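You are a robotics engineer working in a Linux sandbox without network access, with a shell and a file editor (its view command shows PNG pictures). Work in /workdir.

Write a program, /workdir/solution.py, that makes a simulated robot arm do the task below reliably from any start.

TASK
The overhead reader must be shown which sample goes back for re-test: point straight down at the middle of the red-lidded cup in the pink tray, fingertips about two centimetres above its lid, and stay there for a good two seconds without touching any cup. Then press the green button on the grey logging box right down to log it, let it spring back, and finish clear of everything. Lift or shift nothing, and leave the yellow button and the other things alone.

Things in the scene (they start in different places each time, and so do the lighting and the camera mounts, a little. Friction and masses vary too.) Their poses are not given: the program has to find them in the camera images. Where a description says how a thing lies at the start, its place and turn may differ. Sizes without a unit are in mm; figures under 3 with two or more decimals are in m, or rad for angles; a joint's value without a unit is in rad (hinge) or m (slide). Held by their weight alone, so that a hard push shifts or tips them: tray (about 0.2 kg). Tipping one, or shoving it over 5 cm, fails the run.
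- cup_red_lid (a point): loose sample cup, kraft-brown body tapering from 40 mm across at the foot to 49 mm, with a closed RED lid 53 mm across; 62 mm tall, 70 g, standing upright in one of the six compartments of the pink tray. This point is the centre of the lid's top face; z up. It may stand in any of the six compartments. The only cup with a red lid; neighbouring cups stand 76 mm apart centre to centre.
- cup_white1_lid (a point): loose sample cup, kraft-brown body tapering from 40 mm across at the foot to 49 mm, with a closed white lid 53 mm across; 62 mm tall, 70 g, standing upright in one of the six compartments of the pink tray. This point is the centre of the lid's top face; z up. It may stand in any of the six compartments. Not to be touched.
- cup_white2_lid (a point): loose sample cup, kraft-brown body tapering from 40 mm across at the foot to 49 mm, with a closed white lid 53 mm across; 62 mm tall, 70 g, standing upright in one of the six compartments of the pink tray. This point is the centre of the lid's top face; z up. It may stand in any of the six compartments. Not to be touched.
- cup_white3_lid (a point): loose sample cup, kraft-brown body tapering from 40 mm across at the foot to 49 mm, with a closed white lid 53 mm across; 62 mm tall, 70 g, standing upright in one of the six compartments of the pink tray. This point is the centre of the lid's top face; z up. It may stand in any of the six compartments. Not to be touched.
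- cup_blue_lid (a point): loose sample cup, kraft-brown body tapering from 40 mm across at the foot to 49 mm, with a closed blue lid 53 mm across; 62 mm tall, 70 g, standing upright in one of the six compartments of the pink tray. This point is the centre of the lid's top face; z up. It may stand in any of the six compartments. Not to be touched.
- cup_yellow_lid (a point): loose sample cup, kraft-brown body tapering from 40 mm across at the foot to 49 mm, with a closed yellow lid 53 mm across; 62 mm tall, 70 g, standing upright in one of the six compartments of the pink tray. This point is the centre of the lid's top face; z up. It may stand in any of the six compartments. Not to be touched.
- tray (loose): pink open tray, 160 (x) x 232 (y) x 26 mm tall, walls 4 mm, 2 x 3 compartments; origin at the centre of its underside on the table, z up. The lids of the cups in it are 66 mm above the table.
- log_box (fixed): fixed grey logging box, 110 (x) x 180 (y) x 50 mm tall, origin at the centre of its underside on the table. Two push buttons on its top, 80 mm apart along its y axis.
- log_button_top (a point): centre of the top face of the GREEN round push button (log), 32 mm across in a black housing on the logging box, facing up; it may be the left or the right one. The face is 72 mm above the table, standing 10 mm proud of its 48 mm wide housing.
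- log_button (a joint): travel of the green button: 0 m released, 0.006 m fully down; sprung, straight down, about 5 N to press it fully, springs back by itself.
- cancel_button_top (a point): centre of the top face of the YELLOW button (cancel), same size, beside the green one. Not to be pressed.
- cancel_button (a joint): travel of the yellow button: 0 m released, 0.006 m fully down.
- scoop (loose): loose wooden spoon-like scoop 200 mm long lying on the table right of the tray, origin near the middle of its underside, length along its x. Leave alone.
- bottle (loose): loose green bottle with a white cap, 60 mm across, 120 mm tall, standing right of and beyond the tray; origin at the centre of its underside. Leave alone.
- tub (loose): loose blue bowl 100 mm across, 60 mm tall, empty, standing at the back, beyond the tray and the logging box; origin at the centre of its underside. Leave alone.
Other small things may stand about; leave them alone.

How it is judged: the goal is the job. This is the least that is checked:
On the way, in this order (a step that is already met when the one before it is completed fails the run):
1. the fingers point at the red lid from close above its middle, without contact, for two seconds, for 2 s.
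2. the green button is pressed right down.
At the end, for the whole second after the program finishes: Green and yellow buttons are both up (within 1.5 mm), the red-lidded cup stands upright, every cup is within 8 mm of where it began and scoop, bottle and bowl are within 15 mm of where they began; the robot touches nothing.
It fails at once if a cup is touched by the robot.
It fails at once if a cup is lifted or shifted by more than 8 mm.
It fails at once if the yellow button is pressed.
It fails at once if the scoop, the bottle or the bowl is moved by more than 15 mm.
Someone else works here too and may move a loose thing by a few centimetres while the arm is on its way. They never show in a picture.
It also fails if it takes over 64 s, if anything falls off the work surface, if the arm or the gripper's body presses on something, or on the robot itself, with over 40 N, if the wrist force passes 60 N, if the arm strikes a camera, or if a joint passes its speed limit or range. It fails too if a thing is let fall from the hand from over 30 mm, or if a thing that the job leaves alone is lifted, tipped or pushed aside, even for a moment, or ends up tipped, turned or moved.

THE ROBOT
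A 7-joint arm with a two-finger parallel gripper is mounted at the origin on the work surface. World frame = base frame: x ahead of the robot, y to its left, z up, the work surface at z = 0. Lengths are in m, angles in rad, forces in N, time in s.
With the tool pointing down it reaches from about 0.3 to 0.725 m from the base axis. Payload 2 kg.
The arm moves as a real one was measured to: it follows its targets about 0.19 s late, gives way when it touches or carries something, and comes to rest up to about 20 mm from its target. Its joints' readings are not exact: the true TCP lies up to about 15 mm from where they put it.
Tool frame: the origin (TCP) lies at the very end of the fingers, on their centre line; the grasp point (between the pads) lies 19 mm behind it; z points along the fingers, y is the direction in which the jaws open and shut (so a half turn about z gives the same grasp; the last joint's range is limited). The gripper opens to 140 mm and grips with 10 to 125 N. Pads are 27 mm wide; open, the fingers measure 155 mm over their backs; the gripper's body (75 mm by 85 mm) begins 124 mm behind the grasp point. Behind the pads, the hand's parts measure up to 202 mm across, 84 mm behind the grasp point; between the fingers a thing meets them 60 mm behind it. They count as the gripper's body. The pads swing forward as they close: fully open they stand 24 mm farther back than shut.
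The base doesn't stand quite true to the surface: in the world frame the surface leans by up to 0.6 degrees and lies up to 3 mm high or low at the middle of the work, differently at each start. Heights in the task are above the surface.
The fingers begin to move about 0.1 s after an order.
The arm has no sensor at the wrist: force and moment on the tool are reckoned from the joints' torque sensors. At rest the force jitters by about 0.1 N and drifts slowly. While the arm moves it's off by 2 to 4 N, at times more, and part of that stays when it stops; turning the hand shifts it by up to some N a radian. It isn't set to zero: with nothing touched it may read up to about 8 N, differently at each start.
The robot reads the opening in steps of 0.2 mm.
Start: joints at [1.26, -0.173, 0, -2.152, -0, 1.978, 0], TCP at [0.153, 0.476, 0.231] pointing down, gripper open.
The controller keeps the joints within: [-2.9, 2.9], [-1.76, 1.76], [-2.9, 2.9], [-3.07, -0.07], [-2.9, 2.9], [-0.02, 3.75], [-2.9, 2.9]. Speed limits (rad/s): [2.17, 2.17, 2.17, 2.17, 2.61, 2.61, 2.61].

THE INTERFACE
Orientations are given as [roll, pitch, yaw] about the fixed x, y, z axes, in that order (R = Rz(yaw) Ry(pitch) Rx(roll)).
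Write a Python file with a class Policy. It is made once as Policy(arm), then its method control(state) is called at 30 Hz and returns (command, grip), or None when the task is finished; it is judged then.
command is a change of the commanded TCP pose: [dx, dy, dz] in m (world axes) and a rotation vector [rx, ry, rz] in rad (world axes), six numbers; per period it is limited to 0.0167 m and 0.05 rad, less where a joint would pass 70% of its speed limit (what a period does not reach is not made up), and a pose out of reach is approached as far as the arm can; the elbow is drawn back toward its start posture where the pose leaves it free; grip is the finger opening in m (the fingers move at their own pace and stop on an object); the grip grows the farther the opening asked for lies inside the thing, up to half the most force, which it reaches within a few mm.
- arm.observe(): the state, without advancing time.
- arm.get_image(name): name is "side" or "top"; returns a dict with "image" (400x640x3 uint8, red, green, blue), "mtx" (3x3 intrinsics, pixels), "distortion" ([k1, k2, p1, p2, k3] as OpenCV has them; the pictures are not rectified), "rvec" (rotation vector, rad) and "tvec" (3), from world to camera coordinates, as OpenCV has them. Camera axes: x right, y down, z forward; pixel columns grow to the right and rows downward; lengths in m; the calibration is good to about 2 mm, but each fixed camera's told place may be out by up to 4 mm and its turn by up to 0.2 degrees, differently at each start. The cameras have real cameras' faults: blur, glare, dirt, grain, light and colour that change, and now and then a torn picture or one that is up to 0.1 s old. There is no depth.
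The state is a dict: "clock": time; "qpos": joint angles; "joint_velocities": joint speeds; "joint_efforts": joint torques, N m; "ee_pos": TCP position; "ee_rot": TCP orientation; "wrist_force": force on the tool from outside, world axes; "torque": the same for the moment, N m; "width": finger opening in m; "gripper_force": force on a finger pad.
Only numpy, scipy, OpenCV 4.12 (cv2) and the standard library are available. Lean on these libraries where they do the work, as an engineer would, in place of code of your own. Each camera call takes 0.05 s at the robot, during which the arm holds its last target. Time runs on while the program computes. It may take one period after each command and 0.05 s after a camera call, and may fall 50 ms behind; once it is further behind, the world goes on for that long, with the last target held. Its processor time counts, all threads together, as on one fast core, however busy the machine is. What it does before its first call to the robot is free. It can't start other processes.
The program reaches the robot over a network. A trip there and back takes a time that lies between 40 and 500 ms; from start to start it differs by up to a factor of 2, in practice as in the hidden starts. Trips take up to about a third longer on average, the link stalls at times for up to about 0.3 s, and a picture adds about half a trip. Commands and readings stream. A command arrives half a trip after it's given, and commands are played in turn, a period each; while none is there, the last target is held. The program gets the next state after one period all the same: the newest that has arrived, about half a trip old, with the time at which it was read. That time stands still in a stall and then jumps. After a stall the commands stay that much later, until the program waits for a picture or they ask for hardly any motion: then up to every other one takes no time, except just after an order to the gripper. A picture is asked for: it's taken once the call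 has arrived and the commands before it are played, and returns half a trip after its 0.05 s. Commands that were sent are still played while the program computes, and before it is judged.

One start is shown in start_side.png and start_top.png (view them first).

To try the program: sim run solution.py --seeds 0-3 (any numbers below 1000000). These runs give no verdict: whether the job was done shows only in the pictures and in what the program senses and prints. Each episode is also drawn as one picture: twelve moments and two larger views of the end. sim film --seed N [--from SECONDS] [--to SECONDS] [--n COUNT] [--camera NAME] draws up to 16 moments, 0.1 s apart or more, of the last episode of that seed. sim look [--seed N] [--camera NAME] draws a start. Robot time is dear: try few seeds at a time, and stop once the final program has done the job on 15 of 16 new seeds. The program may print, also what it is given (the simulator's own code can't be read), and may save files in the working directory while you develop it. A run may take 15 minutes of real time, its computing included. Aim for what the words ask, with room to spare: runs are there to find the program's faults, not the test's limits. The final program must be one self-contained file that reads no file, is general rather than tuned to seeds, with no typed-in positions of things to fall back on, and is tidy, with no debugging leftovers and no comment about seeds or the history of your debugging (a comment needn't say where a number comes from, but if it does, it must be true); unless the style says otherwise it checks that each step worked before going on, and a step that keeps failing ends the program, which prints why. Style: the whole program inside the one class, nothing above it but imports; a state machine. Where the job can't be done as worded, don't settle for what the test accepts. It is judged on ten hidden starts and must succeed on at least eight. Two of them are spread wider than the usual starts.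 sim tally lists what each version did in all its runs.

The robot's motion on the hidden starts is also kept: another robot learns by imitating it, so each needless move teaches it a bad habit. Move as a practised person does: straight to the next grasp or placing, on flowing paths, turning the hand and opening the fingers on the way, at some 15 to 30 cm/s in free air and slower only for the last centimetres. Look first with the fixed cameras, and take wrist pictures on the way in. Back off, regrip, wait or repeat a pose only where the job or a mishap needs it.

View /workdir/start_side.png

View /workdir/start_top.png

```bash
cd /workdir; ls -la; sim --help; sim run --help; nproc
```

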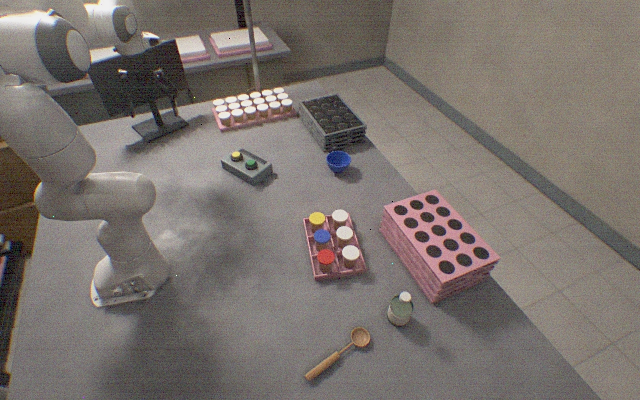

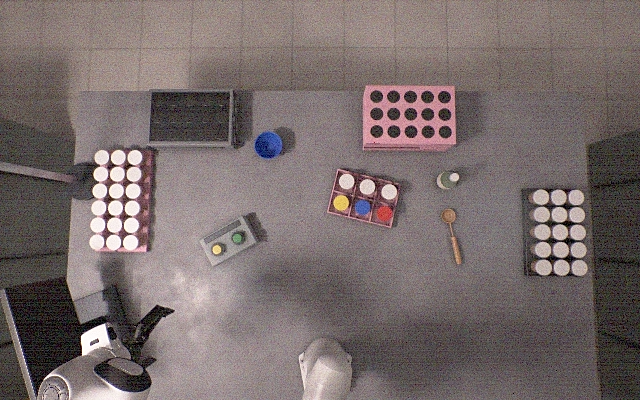

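```text
total 1100
drwxr-xr-x  3 agent agent   4096 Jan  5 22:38 .
drwxr-xr-x 23 root  root    4096 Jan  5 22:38 ..
drwxr-xr-x  2 agent agent   4096 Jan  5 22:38 pics
-rw-r--r--  1 agent agent 516853 Jan  1  1970 start_side.png
-rw-r--r--  1 agent agent 592768 Jan  1  1970 start_top.png
usage: sim [-h] {run,look,film,tally} ...

positional arguments:
  {run,look,film,tally}

options:
  -h, --help            show this help message and exit
usage: sim run [-h] [--seeds SEEDS] [--film] program

positional arguments:
  program

options:
  -h, --help     show this help message and exit
  --seeds SEEDS
  --film
4
```

```bash
cd /workdir; mkdir -p d; cat > grab.py <<'E'
import numpy as np, pickle, time, os
class Policy:
    def __init__(s, arm): s.arm=arm
    def control(s, st):
        out={'st':st,'top':[],'side':[]}
        for i in range(2):
            for n in ('top','side'):
                out[n].append(s.arm.get_image(n)); print(n, s.arm.observe()['clock'])
        print(st)
        for n in ('top','side'): print({k:np.round(v,4).tolist() for k,v in out[n][0].items() if k!='image'})
        pickle.dump(out,open('d/grab_%d.pkl'%(abs(out['top'][0]['tvec'][0])*1e6),'wb'))
        return None
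E
sim run grab.py --seeds 0-5; ls d pics; sim look --help; sim film --help; which python python3; python3 -c "import cv2,scipy,matplotlib"
```

```text
seed 0: ran (2.68 s)
  peaks (forces smoothed over 0.04 s; joint_speed as a share of its limit): {'wrist_N': 0.04, 'joint_speed': 0.0}
  printed:
    top 0.2417
    side 0.5917
    top 0.95
    side 1.2583
    {'clock': 0.0, 'qpos': array([ 1.25999143e+00, -1.67527649e-01,  1.63147096e-05, -2.15289026e+00,
           -1.12345447e-07,  1.97850013e+00,  1.61006732e-05]), 'joint_velocities': array([-0.00170898, -0.00071614, -0.00155101, -0.00026683,  0.00065232,
            0.00259874,  0.00040859]), 'joint_efforts': array([  0.89043205, -28.59759073,   0.64027479,  25.31070391,
             1.09333828,   2.26856982,  -0.11726955]), 'ee_pos': array([0.15258282, 0.47504261, 0.22770986]), 'ee_rot': array([3.14158972, 0.00686248, 1.25999144]), 'wrist_force': array([ 2.39008331,  2.33935197, -3.77460525]), 'torque': array([ 0.29805386, -0.57180617, -0.16735335]), 'gripper_force': 0.0, 'width': 0.139968}
    {'mtx': [[360.0944, 0.0, 323.3778], [0.0, 359.6389, 199.7389], [0.0, 0.0, 1.0]], 'distortion': [-0.0562, 0.0644, 0.0006, 0.0008, -0.0208], 'rvec': [2.168, -2.1812, 0.0926], 'tvec': [-0.009, 0.5777, 1.2441]}
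    {'mtx': [[341.7111, 0.0, 319.5], [0.0, 341.7111, 199.5], [0.0, 0.0, 1.0]], 'distortion': [0.0, 0.0, 0.0, 0.0, 0.0], 'rvec': [2.3359, -0.4753, 0.1974], 'tvec': [-0.5349, 0.2044, 1.0641]}
seed 1: ran (2.83 s)
  peaks (forces smoothed over 0.04 s; joint_speed as a share of its limit): {'wrist_N': 0.03, 'joint_speed': 0.0}
  printed:
    top 0.2667
    side 0.65
    top 1.05
    side 1.4333
    {'clock': 0.0, 'qpos': array([ 1.26000200e+00, -1.67487582e-01,  1.93687377e-06, -2.15288726e+00,
            2.68420793e-06,  1.97853374e+00, -4.31393637e-06]), 'joint_velocities': array([-0.00157676,  0.00062437,  0.00205365,  0.00207704,  0.00119502,
            0.00114922,  0.00094324]), 'joint_efforts': array([  0.40707797, -26.68861752,   0.20033118,  25.95954069,
             0.64345961,   3.41562523,  -0.11539242]), 'ee_pos': array([0.15258625, 0.47505084, 0.22769415]), 'ee_rot': array([-3.14159049,  0.00686594,  1.26000716]), 'wrist_force': array([-0.27446279, -3.83752042, -1.01670086]), 'torque': array([-0.16836959,  0.04352401, -0.16006212]), 'gripper_force': 0.0, 'width': 0.139968}
    {'mtx': [[360.0944, 0.0, 323.3778], [0.0, 359.6389, 199.7389], [0.0, 0.0, 1.0]], 'distortion': [-0.0562, 0.0644, 0.0006, 0.0008, -0.0208], 'rvec': [2.1537, -2.1977, 0.097], 'tvec': [0.0118, 0.5758, 1.2648]}
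    {'mtx': [[341.7111, 0.0, 319.5], [0.0, 341.7111, 199.5], [0.0, 0.0, 1.0]], 'distortion': [0.0, 0.0, 0.0, 0.0, 0.0], 'rvec': [2.3435, -0.5219, 0.1692], 'tvec': [-0.5193, 0.2323, 1.0698]}
seed 2: ran (2.69 s)
  peaks (forces smoothed over 0.04 s; joint_speed as a share of its limit): {'wrist_N': 0.04, 'joint_speed': 0.0}
  printed:
    top 0.275
    side 0.6167
    top 0.925
    side 1.2917
    {'clock': 0.0, 'qpos': array([ 1.26001550e+00, -1.67524920e-01,  8.60380628e-06, -2.15289467e+00,
           -8.44243329e-06,  1.97853490e+00,  2.79807275e-06]), 'joint_velocities': array([ 0.00101122,  0.00076335,  0.00131582, -0.00113407,  0.00099152,
            0.00022172,  0.00024127]), 'joint_efforts': array([-7.05719365e-02, -2.85845239e+01, -2.27517811e-01,  2.62624759e+01,
            3.83044558e-01,  3.01899751e+00,  2.44217385e-02]), 'ee_pos': array([0.15258022, 0.47505398, 0.2277094 ]), 'ee_rot': array([3.14158347, 0.00683485, 1.26002452]), 'wrist_force': array([-0.19885539, -0.14080839, -3.6670226 ]), 'torque': array([ 0.1205696 ,  0.25824925, -0.01994839]), 'gripper_force': 0.0, 'width': 0.139968}
    {'mtx': [[360.0944, 0.0, 323.3778], [0.0, 359.6389, 199.7389], [0.0, 0.0, 1.0]], 'distortion': [-0.0562, 0.0644, 0.0006, 0.0008, -0.0208], 'rvec': [2.1983, -2.1641, 0.1218], 'tvec': [-0.0211, 0.579, 1.2636]}
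    {'mtx': [[341.7111, 0.0, 319.5], [0.0, 341.7111, 199.5], [0.0, 0.0, 1.0]], 'distortion': [0.0, 0.0, 0.0, 0.0, 0.0], 'rvec': [2.3587, -0.5092, 0.2075], 'tvec': [-0.5404, 0.2126, 1.0739]}
seed 3: ran (2.23 s)
  peaks (forces smoothed over 0.04 s; joint_speed as a share of its limit): {'wrist_N': 0.05, 'joint_speed': 0.0}
  printed:
    top 0.1667
    side 0.4083
    top 0.65
    side 0.8667
    {'clock': 0.0, 'qpos': array([ 1.26000586e+00, -1.67520638e-01, -1.57484201e-06, -2.15289182e+00,
            1.68000156e-05,  1.97852124e+00,  5.66646955e-06]), 'joint_velocities': array([ 2.71999743e-04,  1.01056403e-03, -3.43486973e-04, -1.17256606e-03,
            6.24667889e-05, -1.00922065e-03, -9.97106641e-05]), 'joint_efforts': array([ 8.57552405e-01, -2.56762166e+01,  6.95062486e-01,  2.30160613e+01,
            8.09401301e-01,  2.18262344e+00,  1.33216953e-02]), 'ee_pos': array([0.15258126, 0.47504942, 0.22770743]), 'ee_rot': array([-3.14157705,  0.00684994,  1.25999198]), 'wrist_force': array([1.59286785, 1.0591784 , 2.23007381]), 'torque': array([ 0.14264232, -0.15211335, -0.04213127]), 'gripper_force': 0.0, 'width': 0.139968}
    {'mtx': [[360.0944, 0.0, 323.3778], [0.0, 359.6389, 199.7389], [0.0, 0.0, 1.0]], 'distortion': [-0.0562, 0.0644, 0.0006, 0.0008, -0.0208], 'rvec': [2.2021, -2.1521, 0.0682], 'tvec': [0.0021, 0.5571, 1.2731]}
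    {'mtx': [[341.7111, 0.0, 319.5], [0.0, 341.7111, 199.5], [0.0, 0.0, 1.0]], 'distortion': [0.0, 0.0, 0.0, 0.0, 0.0], 'rvec': [2.3398, -0.4931, 0.2192], 'tvec': [-0.5196, 0.2046, 1.0421]}
seed 4: ran (2.47 s)
  peaks (forces smoothed over 0.04 s; joint_speed as a share of its limit): {'wrist_N': 0.05, 'joint_speed': 0.0}
  printed:
    top 0.225
    side 0.4917
    top 0.7667
    side 1.0917
    {'clock': 0.0, 'qpos': array([ 1.26000457e+00, -1.67485243e-01,  5.67317909e-06, -2.15286968e+00,
            5.05229797e-06,  1.97852771e+00, -1.68149660e-05]), 'joint_velocities': array([-5.43057296e-04, -6.64396284e-04, -9.03061224e-04,  5.15089914e-04,
            6.16210788e-04,  4.97131566e-05,  1.07214840e-04]), 'joint_efforts': array([ -2.08068547, -27.01083646,  -2.2587517 ,  26.00662781,
            -0.41885258,   3.54593891,  -0.27127959]), 'ee_pos': array([0.15258428, 0.47505694, 0.22770074]), 'ee_rot': array([-3.14158886,  0.00685673,  1.26002497]), 'wrist_force': array([-5.17274174, -1.40198122, -1.0074911 ]), 'torque': array([-0.14156598,  0.78948556, -0.29836977]), 'gripper_force': 0.0, 'width': 0.139968}
    {'mtx': [[360.0944, 0.0, 323.3778], [0.0, 359.6389, 199.7389], [0.0, 0.0, 1.0]], 'distortion': [-0.0562, 0.0644, 0.0006, 0.0008, -0.0208], 'rvec': [2.1807, -2.1532, 0.0894], 'tvec': [-0.0006, 0.5812, 1.2689]}
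    {'mtx': [[341.7111, 0.0, 319.5], [0.0, 341.7111, 199.5], [0.0, 0.0, 1.0]], 'distortion': [0.0, 0.0, 0.0, 0.0, 0.0], 'rvec': [2.3684, -0.4288, 0.1607], 'tvec': [-0.5201, 0.1881, 1.1137]}
seed 5: ran (2.65 s)
  peaks (forces smoothed over 0.04 s; joint_speed as a share of its limit): {'wrist_N': 0.04, 'joint_speed': 0.0}
  printed:
    top 0.425
    side 0.7
    top 0.975
    side 1.2667
    {'clock': 0.0, 'qpos': array([ 1.26000637e+00, -1.67539620e-01,  2.92105857e-06, -2.15291376e+00,
            6.99494197e-06,  1.97850791e+00, -1.99388391e-05]), 'joint_velocities': array([-0.00079877, -0.0017392 ,  0.00062623, -0.00010601,  0.00087675,
           -0.00199673, -0.00096285]), 'joint_efforts': array([ -0.34940887, -27.55365769,  -0.58663333,  25.98322339,
             1.07663657,   3.67563342,   0.50923516]), 'ee_pos': array([0.15257795, 0.47503774, 0.22770544]), 'ee_rot': array([-3.1415866 ,  0.00686623,  1.26002642]), 'wrist_force': array([-0.40248332, -2.41032609, -0.81038434]), 'torque': array([-0.68073724, -0.03795155,  0.46497307]), 'gripper_force': 0.0, 'width': 0.139968}
    {'mtx': [[360.0944, 0.0, 323.3778], [0.0, 359.6389, 199.7389], [0.0, 0.0, 1.0]], 'distortion': [-0.0562, 0.0644, 0.0006, 0.0008, -0.0208], 'rvec': [2.1667, -2.1984, 0.1001], 'tvec': [-0.0011, 0.5663, 1.258]}
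    {'mtx': [[341.7111, 0.0, 319.5], [0.0, 341.7111, 199.5], [0.0, 0.0, 1.0]], 'distortion': [0.0, 0.0, 0.0, 0.0, 0.0], 'rvec': [2.319, -0.5278, 0.1842], 'tvec': [-0.5128, 0.2415, 1.0685]}
6 run
d:
grab_1141.pkl
grab_11831.pkl
grab_2072.pkl
grab_21105.pkl
grab_565.pkl
grab_9045.pkl

pics:
usage: sim look [-h] [--seed SEED] [--camera CAMERA]

options:
  -h, --help       show this help message and exit
  --seed SEED
  --camera CAMERA
usage: sim film [-h] [--seed SEED] [--from START] [--to STOP] [--n N]
                [--camera CAMERA]

options:
  -h, --help       show this help message and exit
  --seed SEED
  --from START
  --to STOP
  --n N
  --camera CAMERA
/bin/python
/bin/python3
Traceback (most recent call last):
  File "<string>", line 1, in <module>
    import cv2,scipy,matplotlib
ModuleNotFoundError: No module named 'matplotlib'
```

```bash
cd /workdir; cat > v.py <<'E'
import pickle,glob,cv2,numpy as np
T=[];S=[]
for f in sorted(glob.glob('d/grab*')):
    d=pickle.load(open(f,'rb'))
    T.append(cv2.resize(d['top'][0]['image'][110:300,170:490,::-1],None,fx=2.5,fy=2.5,interpolation=cv2.INTER_CUBIC))
    S.append(cv2.resize(d['side'][0]['image'][120:310,160:480,::-1],None,fx=2.5,fy=2.5,interpolation=cv2.INTER_CUBIC))
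    for n in('top','side'):
        c=d[n][0];R=cv2.Rodrigues(np.array(c['rvec']))[0];print(n,-R.T@c['tvec'])
for n,L in(('T',T),('S',S)): cv2.imwrite(n+'.png',np.vstack([np.hstack(L[i:i+2]) for i in(0,2,4)]))
E
python3 v.py; ls -R pics
```

View /workdir/T.png

View /workdir/S.png

```text
top [0.45934788 0.00190558 1.30081842]
side [ 0.24027663 -0.74357955  0.9231451 ]
top [4.61049360e-01 1.30938585e-03 1.31103797e+00]
side [ 0.2636602  -0.73199458  0.92877695]
top [ 0.4600985  -0.00219985  1.31130756]
side [ 0.22704909 -0.72771506  0.90377057]
top [0.45755813 0.00939298 1.31263966]
side [ 0.25004048 -0.73635387  0.94113579]
top [ 0.45857547 -0.00989879  1.31817594]
side [ 0.27725451 -0.75729152  0.94648684]
top [ 0.46544748 -0.01640834  1.29022832]
side [ 0.256625   -0.75211809  0.91035192]
pics:
```

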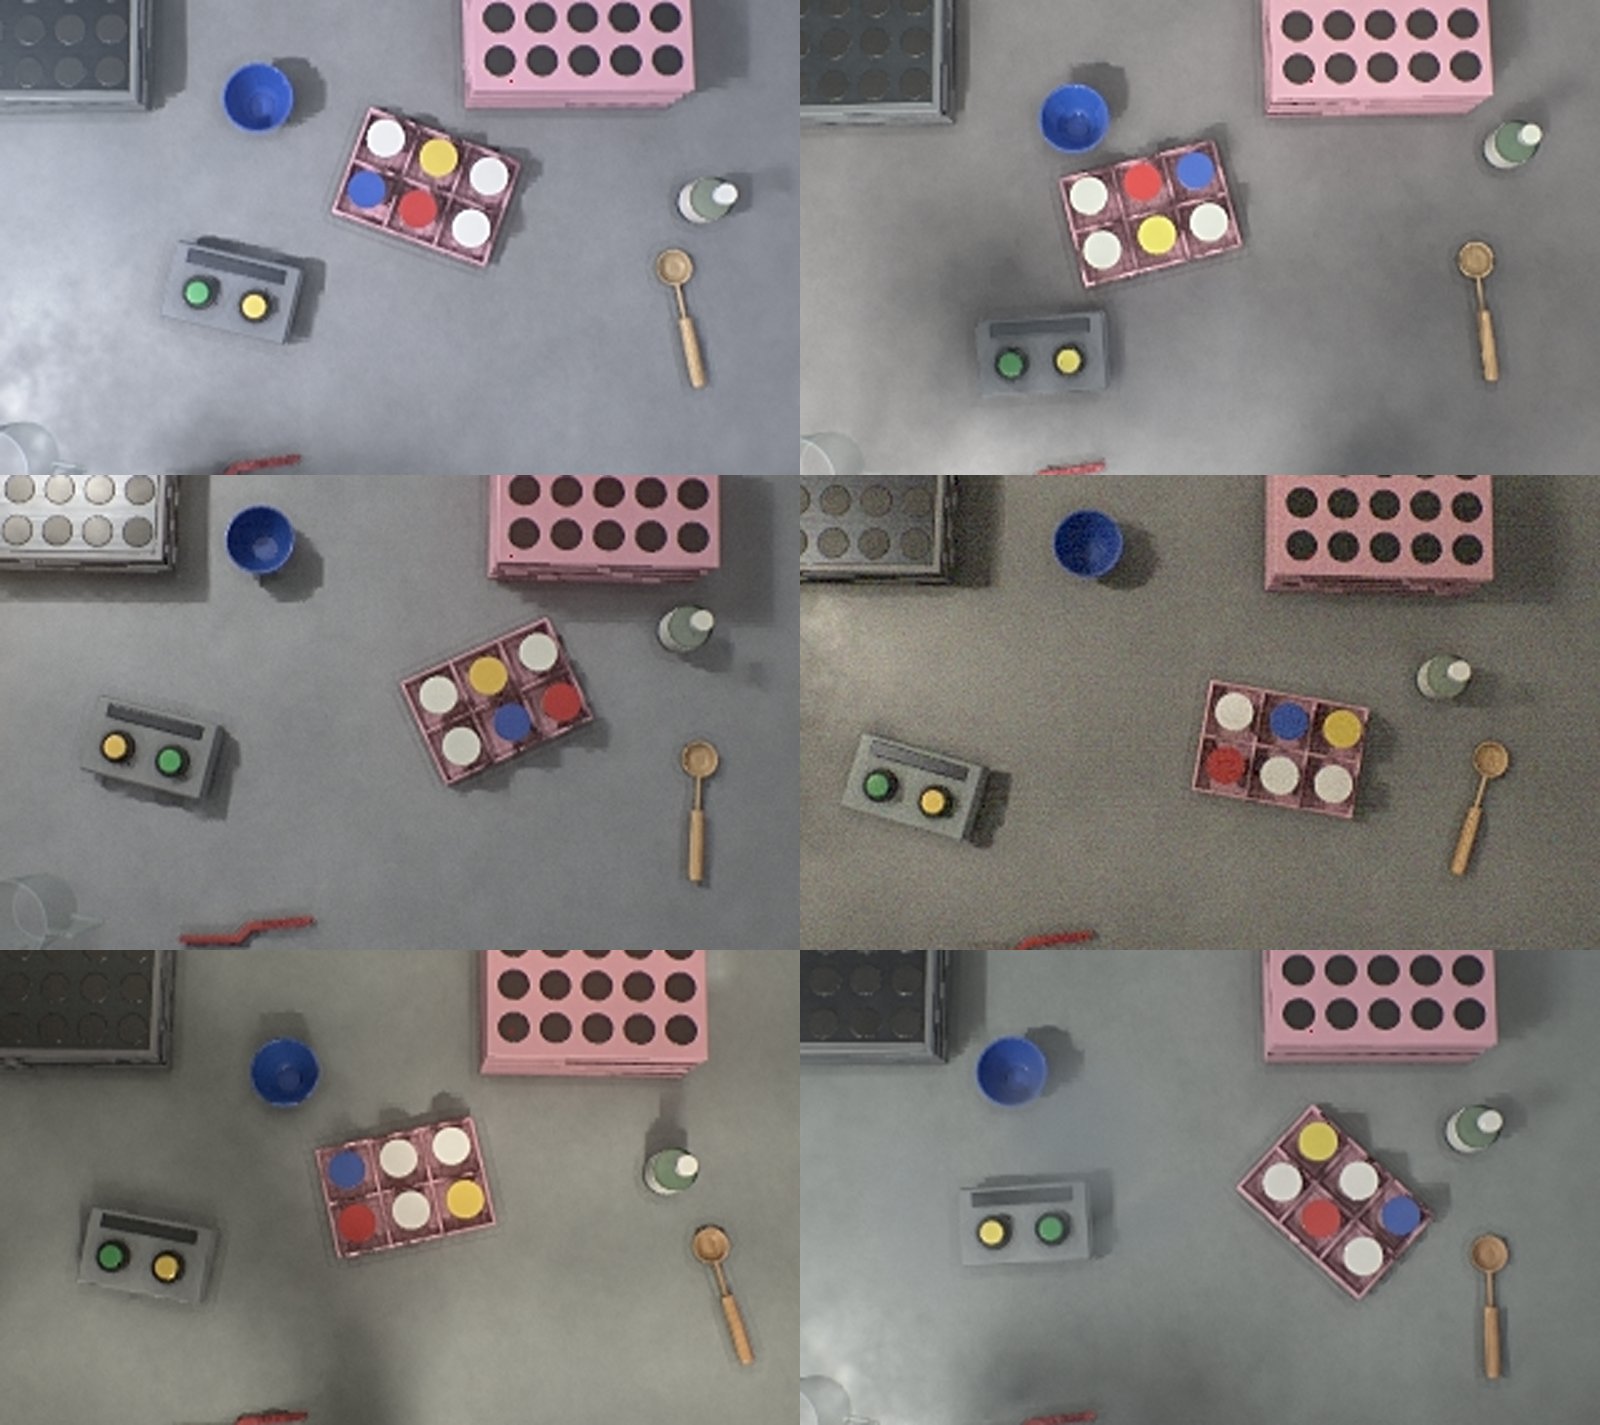

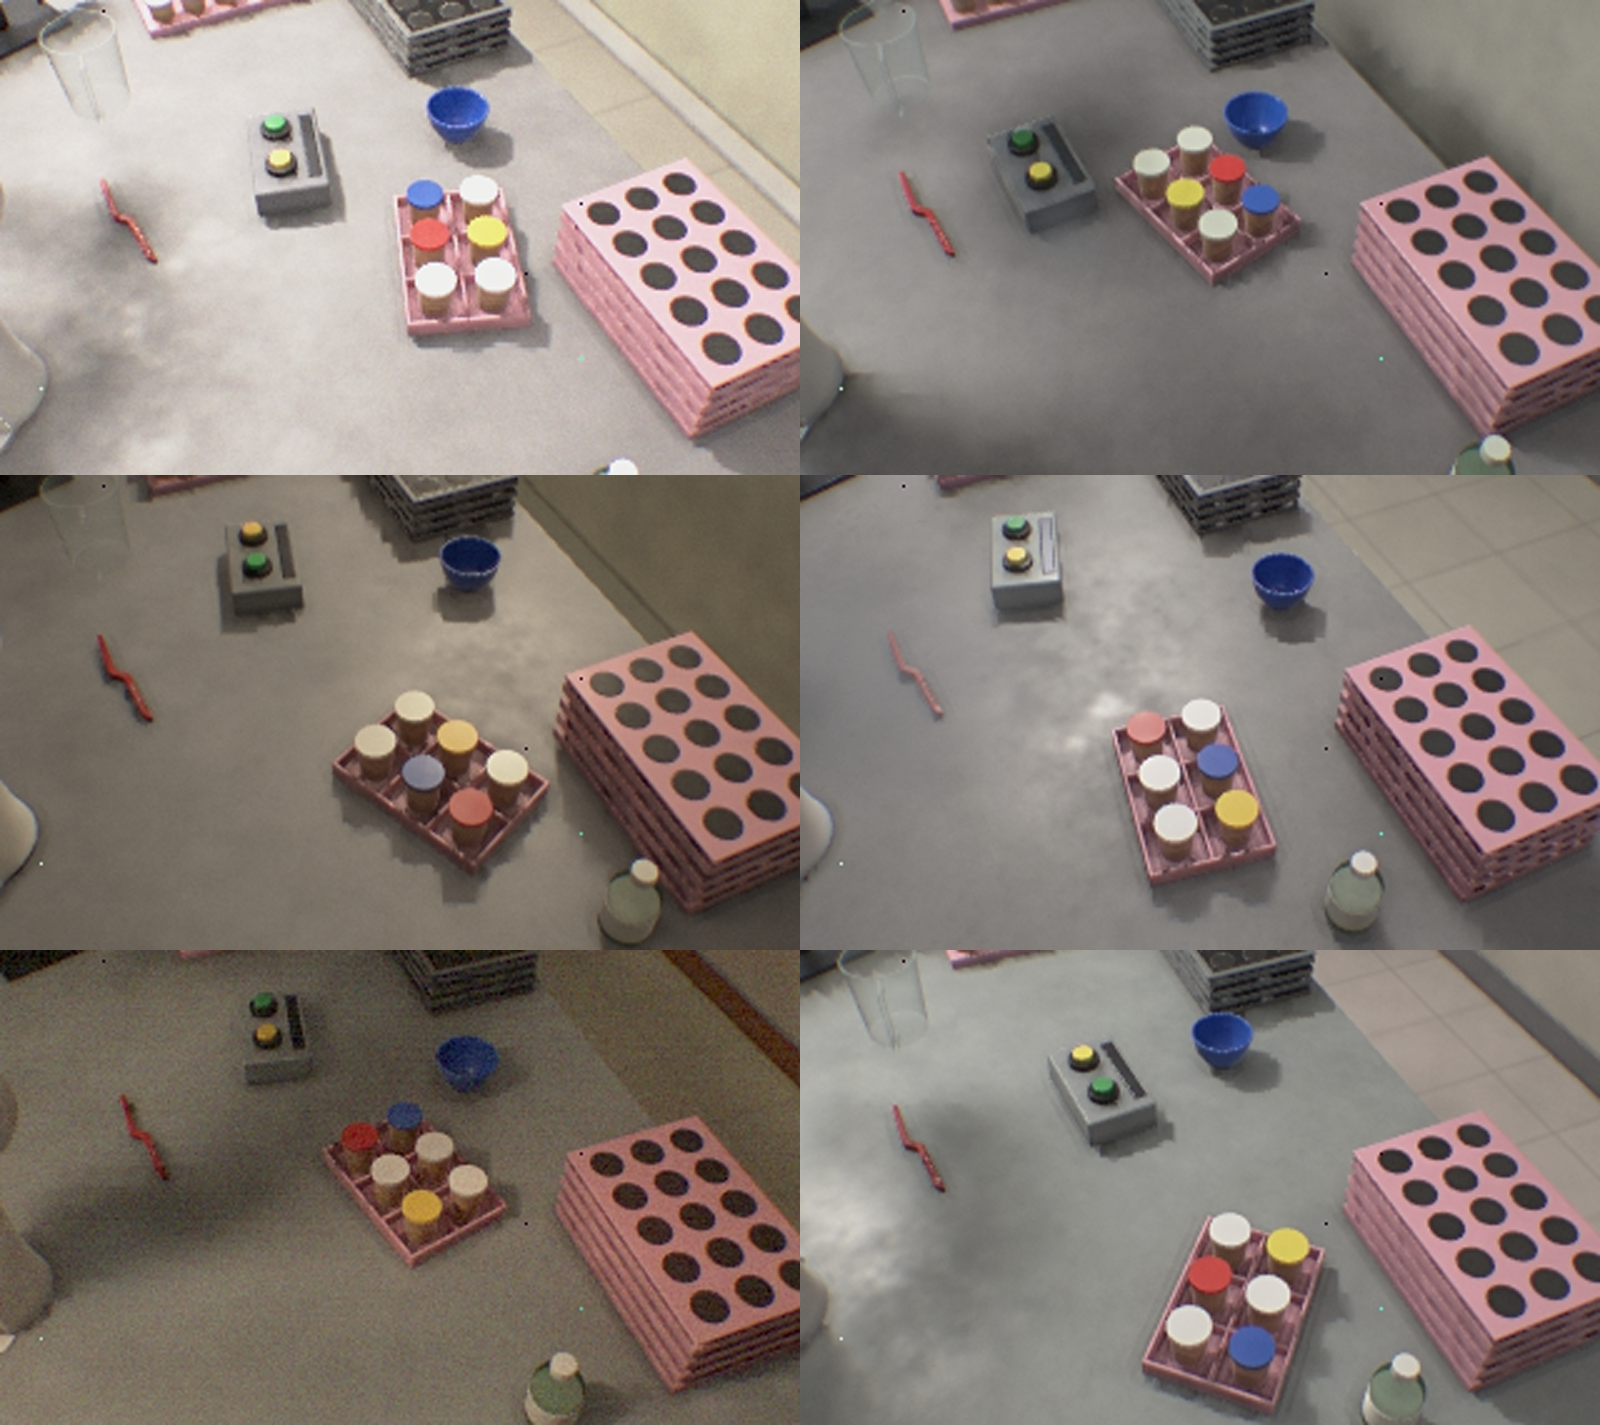

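```bash
cd /workdir; cat > probe.py <<'E'
import numpy as np, pickle
from scipy.spatial.transform import Rotation as Ro
class Policy:
    def __init__(s, arm): s.arm=arm; s.g=s.run(); s.log=[]; s.shots=[]; s.cmd=np.array([.153,.476,.231]); s.yaw=1.26
    def control(s, st):
        s.st=st; c=next(s.g,None)
        if c is None:
            pickle.dump((s.log,s.shots),open('d/probe_%d.pkl'%(abs(s.shots[0]['top']['tvec'][0])*1e6),'wb')); return None
        s.cmd=s.cmd+c[:3]; s.yaw+=c[5]; s.log.append((st,s.cmd.copy(),s.yaw)); return c,0.
    def shot(s):
        d={n:s.arm.get_image(n) for n in('top','side')}; d['st']=s.arm.observe(); s.shots.append(d)
        print(d['st']['clock'],np.round(s.cmd,3),np.round((d['st']['ee_pos']-s.cmd)*1e3,1),np.round(d['st']['ee_rot'],3),d['st']['width'],np.round(d['st']['wrist_force'],1))
    def go(s,p,yaw):
        d=np.r_[np.array(p)-s.cmd,0,0,yaw-s.yaw]; n=int(30*max(.6,np.linalg.norm(d[:3])/.16,abs(d[5])/.7))
        u=np.linspace(0,1,n+1); u=u**3*(10-15*u+6*u*u)
        for k in np.diff(u): yield d*k
        for _ in range(30): yield np.zeros(6)
    def run(s):
        s.shot()
        for _ in range(50): yield np.zeros(6)
        s.shot()
        for p,y in [((.3,.36,.2),1.26),((.42,.22,.16),1.26),((.54,0,.13),1.26),((.54,0,.115),1.26),((.545,0.005,.115),1.26),((.54,0,.115),0),((.54,-.15,.115),0),((.54,-.15,.115),1.26)]:
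            yield from s.go(p,y); s.shot()
E
sim run probe.py --seeds 0-1; ls d pics
```

```text
seed 0: ran (28.08 s)
  peaks (forces smoothed over 0.04 s; joint_speed as a share of its limit): {'wrist_N': 1.77, 'joint_speed': 0.49}
  printed:
    0.5917 [0.153 0.476 0.231] [-0.4 -1.  -3.3] [-3.142  0.007  1.26 ] 0.139968 [ 2.3  2.2 -3.9]
    2.9833 [0.153 0.476 0.231] [-0.4 -1.  -3.3] [3.142 0.007 1.26 ] 0.0 [ 3.3  2.5 -4.3]
    5.8917 [0.3  0.36 0.2 ] [-1.4  1.7 -6.1] [-3.132  0.022  1.239] 0.0 [ 0.7  2.1 -4.6]
    8.7917 [0.42 0.22 0.16] [-4.9 -2.1 -2.7] [-3.135  0.014  1.241] 0.0 [ 2.1  3.1 -3.7]
    12.15 [0.54 0.   0.13] [-9.  -0.9 -5.7] [-3.134  0.013  1.245] 0.0 [ 1.5  2.9 -5.7]
    14.4917 [ 0.54  -0.     0.115] [-7.  -1.1 -4.6] [-3.129  0.016  1.245] 0.0 [ 0.9  2.6 -3.5]
    16.775 [0.545 0.005 0.115] [-10.6  -0.9  -4.8] [-3.129  0.012  1.254] 0.0 [ 1.3  2.5 -5. ]
    20.3083 [0.54  0.    0.115] [-5.4 -2.1 -4.8] [3.136 0.015 0.021] 0.0 [ 7.  -0.8 -4.7]
    23.0917 [ 0.54  -0.15   0.115] [-6.9  0.5 -5.4] [ 3.131  0.007 -0.014] 0.0 [ 6.  -1.2 -4.7]
    26.6917 [ 0.54  -0.15   0.115] [-6.2  3.5 -5.7] [-3.137e+00  2.000e-03  1.238e+00] 0.0 [ 1.7  2.2 -3.1]
seed 1: ran (28.62 s)
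  peaks (forces smoothed over 0.04 s; joint_speed as a share of its limit): {'wrist_N': 1.92, 'joint_speed': 0.49}
  printed:
    0.65 [0.153 0.476 0.231] [-0.4 -0.9 -3.3] [3.142 0.007 1.26 ] 0.139968 [-0.3 -3.7 -1. ]
    3.0833 [0.153 0.476 0.231] [-0.4 -0.9 -3.3] [-3.142  0.007  1.26 ] 0.0 [-0.5 -3.9 -0.3]
    6.0417 [0.3  0.36 0.2 ] [-1.4  1.8 -6.2] [-3.132  0.022  1.239] 0.0 [-1.  -2.5  1.1]
    9.0167 [0.42 0.22 0.16] [-4.9 -2.1 -2.7] [-3.135  0.014  1.241] 0.0 [-0.6 -2.4  0.3]
    12.3583 [0.54 0.   0.13] [-9.  -0.9 -5.7] [-3.134  0.013  1.245] 0.0 [ 0.9 -4.9 -1.9]
    14.7833 [ 0.54  -0.     0.115] [-7.  -1.1 -4.7] [-3.128  0.016  1.245] 0.0 [ 0.8 -1.7 -0.3]
    17.225 [0.545 0.005 0.115] [-10.6  -0.8  -4.8] [-3.129  0.012  1.254] 0.0 [-2.7 -3.2 -1.2]
    20.8583 [0.54  0.    0.115] [-5.4 -2.1 -4.8] [3.136 0.015 0.021] 0.0 [-4.  -4.5 -2.1]
    23.6083 [ 0.54  -0.15   0.115] [-6.9  0.5 -5.4] [ 3.131  0.007 -0.014] 0.0 [-4.1 -1.4  0.6]
    27.225 [ 0.54  -0.15   0.115] [-6.2  3.5 -5.7] [-3.137e+00  2.000e-03  1.238e+00] 0.0 [ 1.5 -3.  -1.8]
seed 0 drawn, picture: /workdir/pics/film_8_0.png
seed 1 drawn, picture: /workdir/pics/film_8_1.png
2 run
d:
grab_1141.pkl
grab_11831.pkl
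grab_2072.pkl
grab_21105.pkl
grab_565.pkl
grab_9045.pkl
probe_11831.pkl
probe_9045.pkl

pics:
film_8_0.png
film_8_1.png
```

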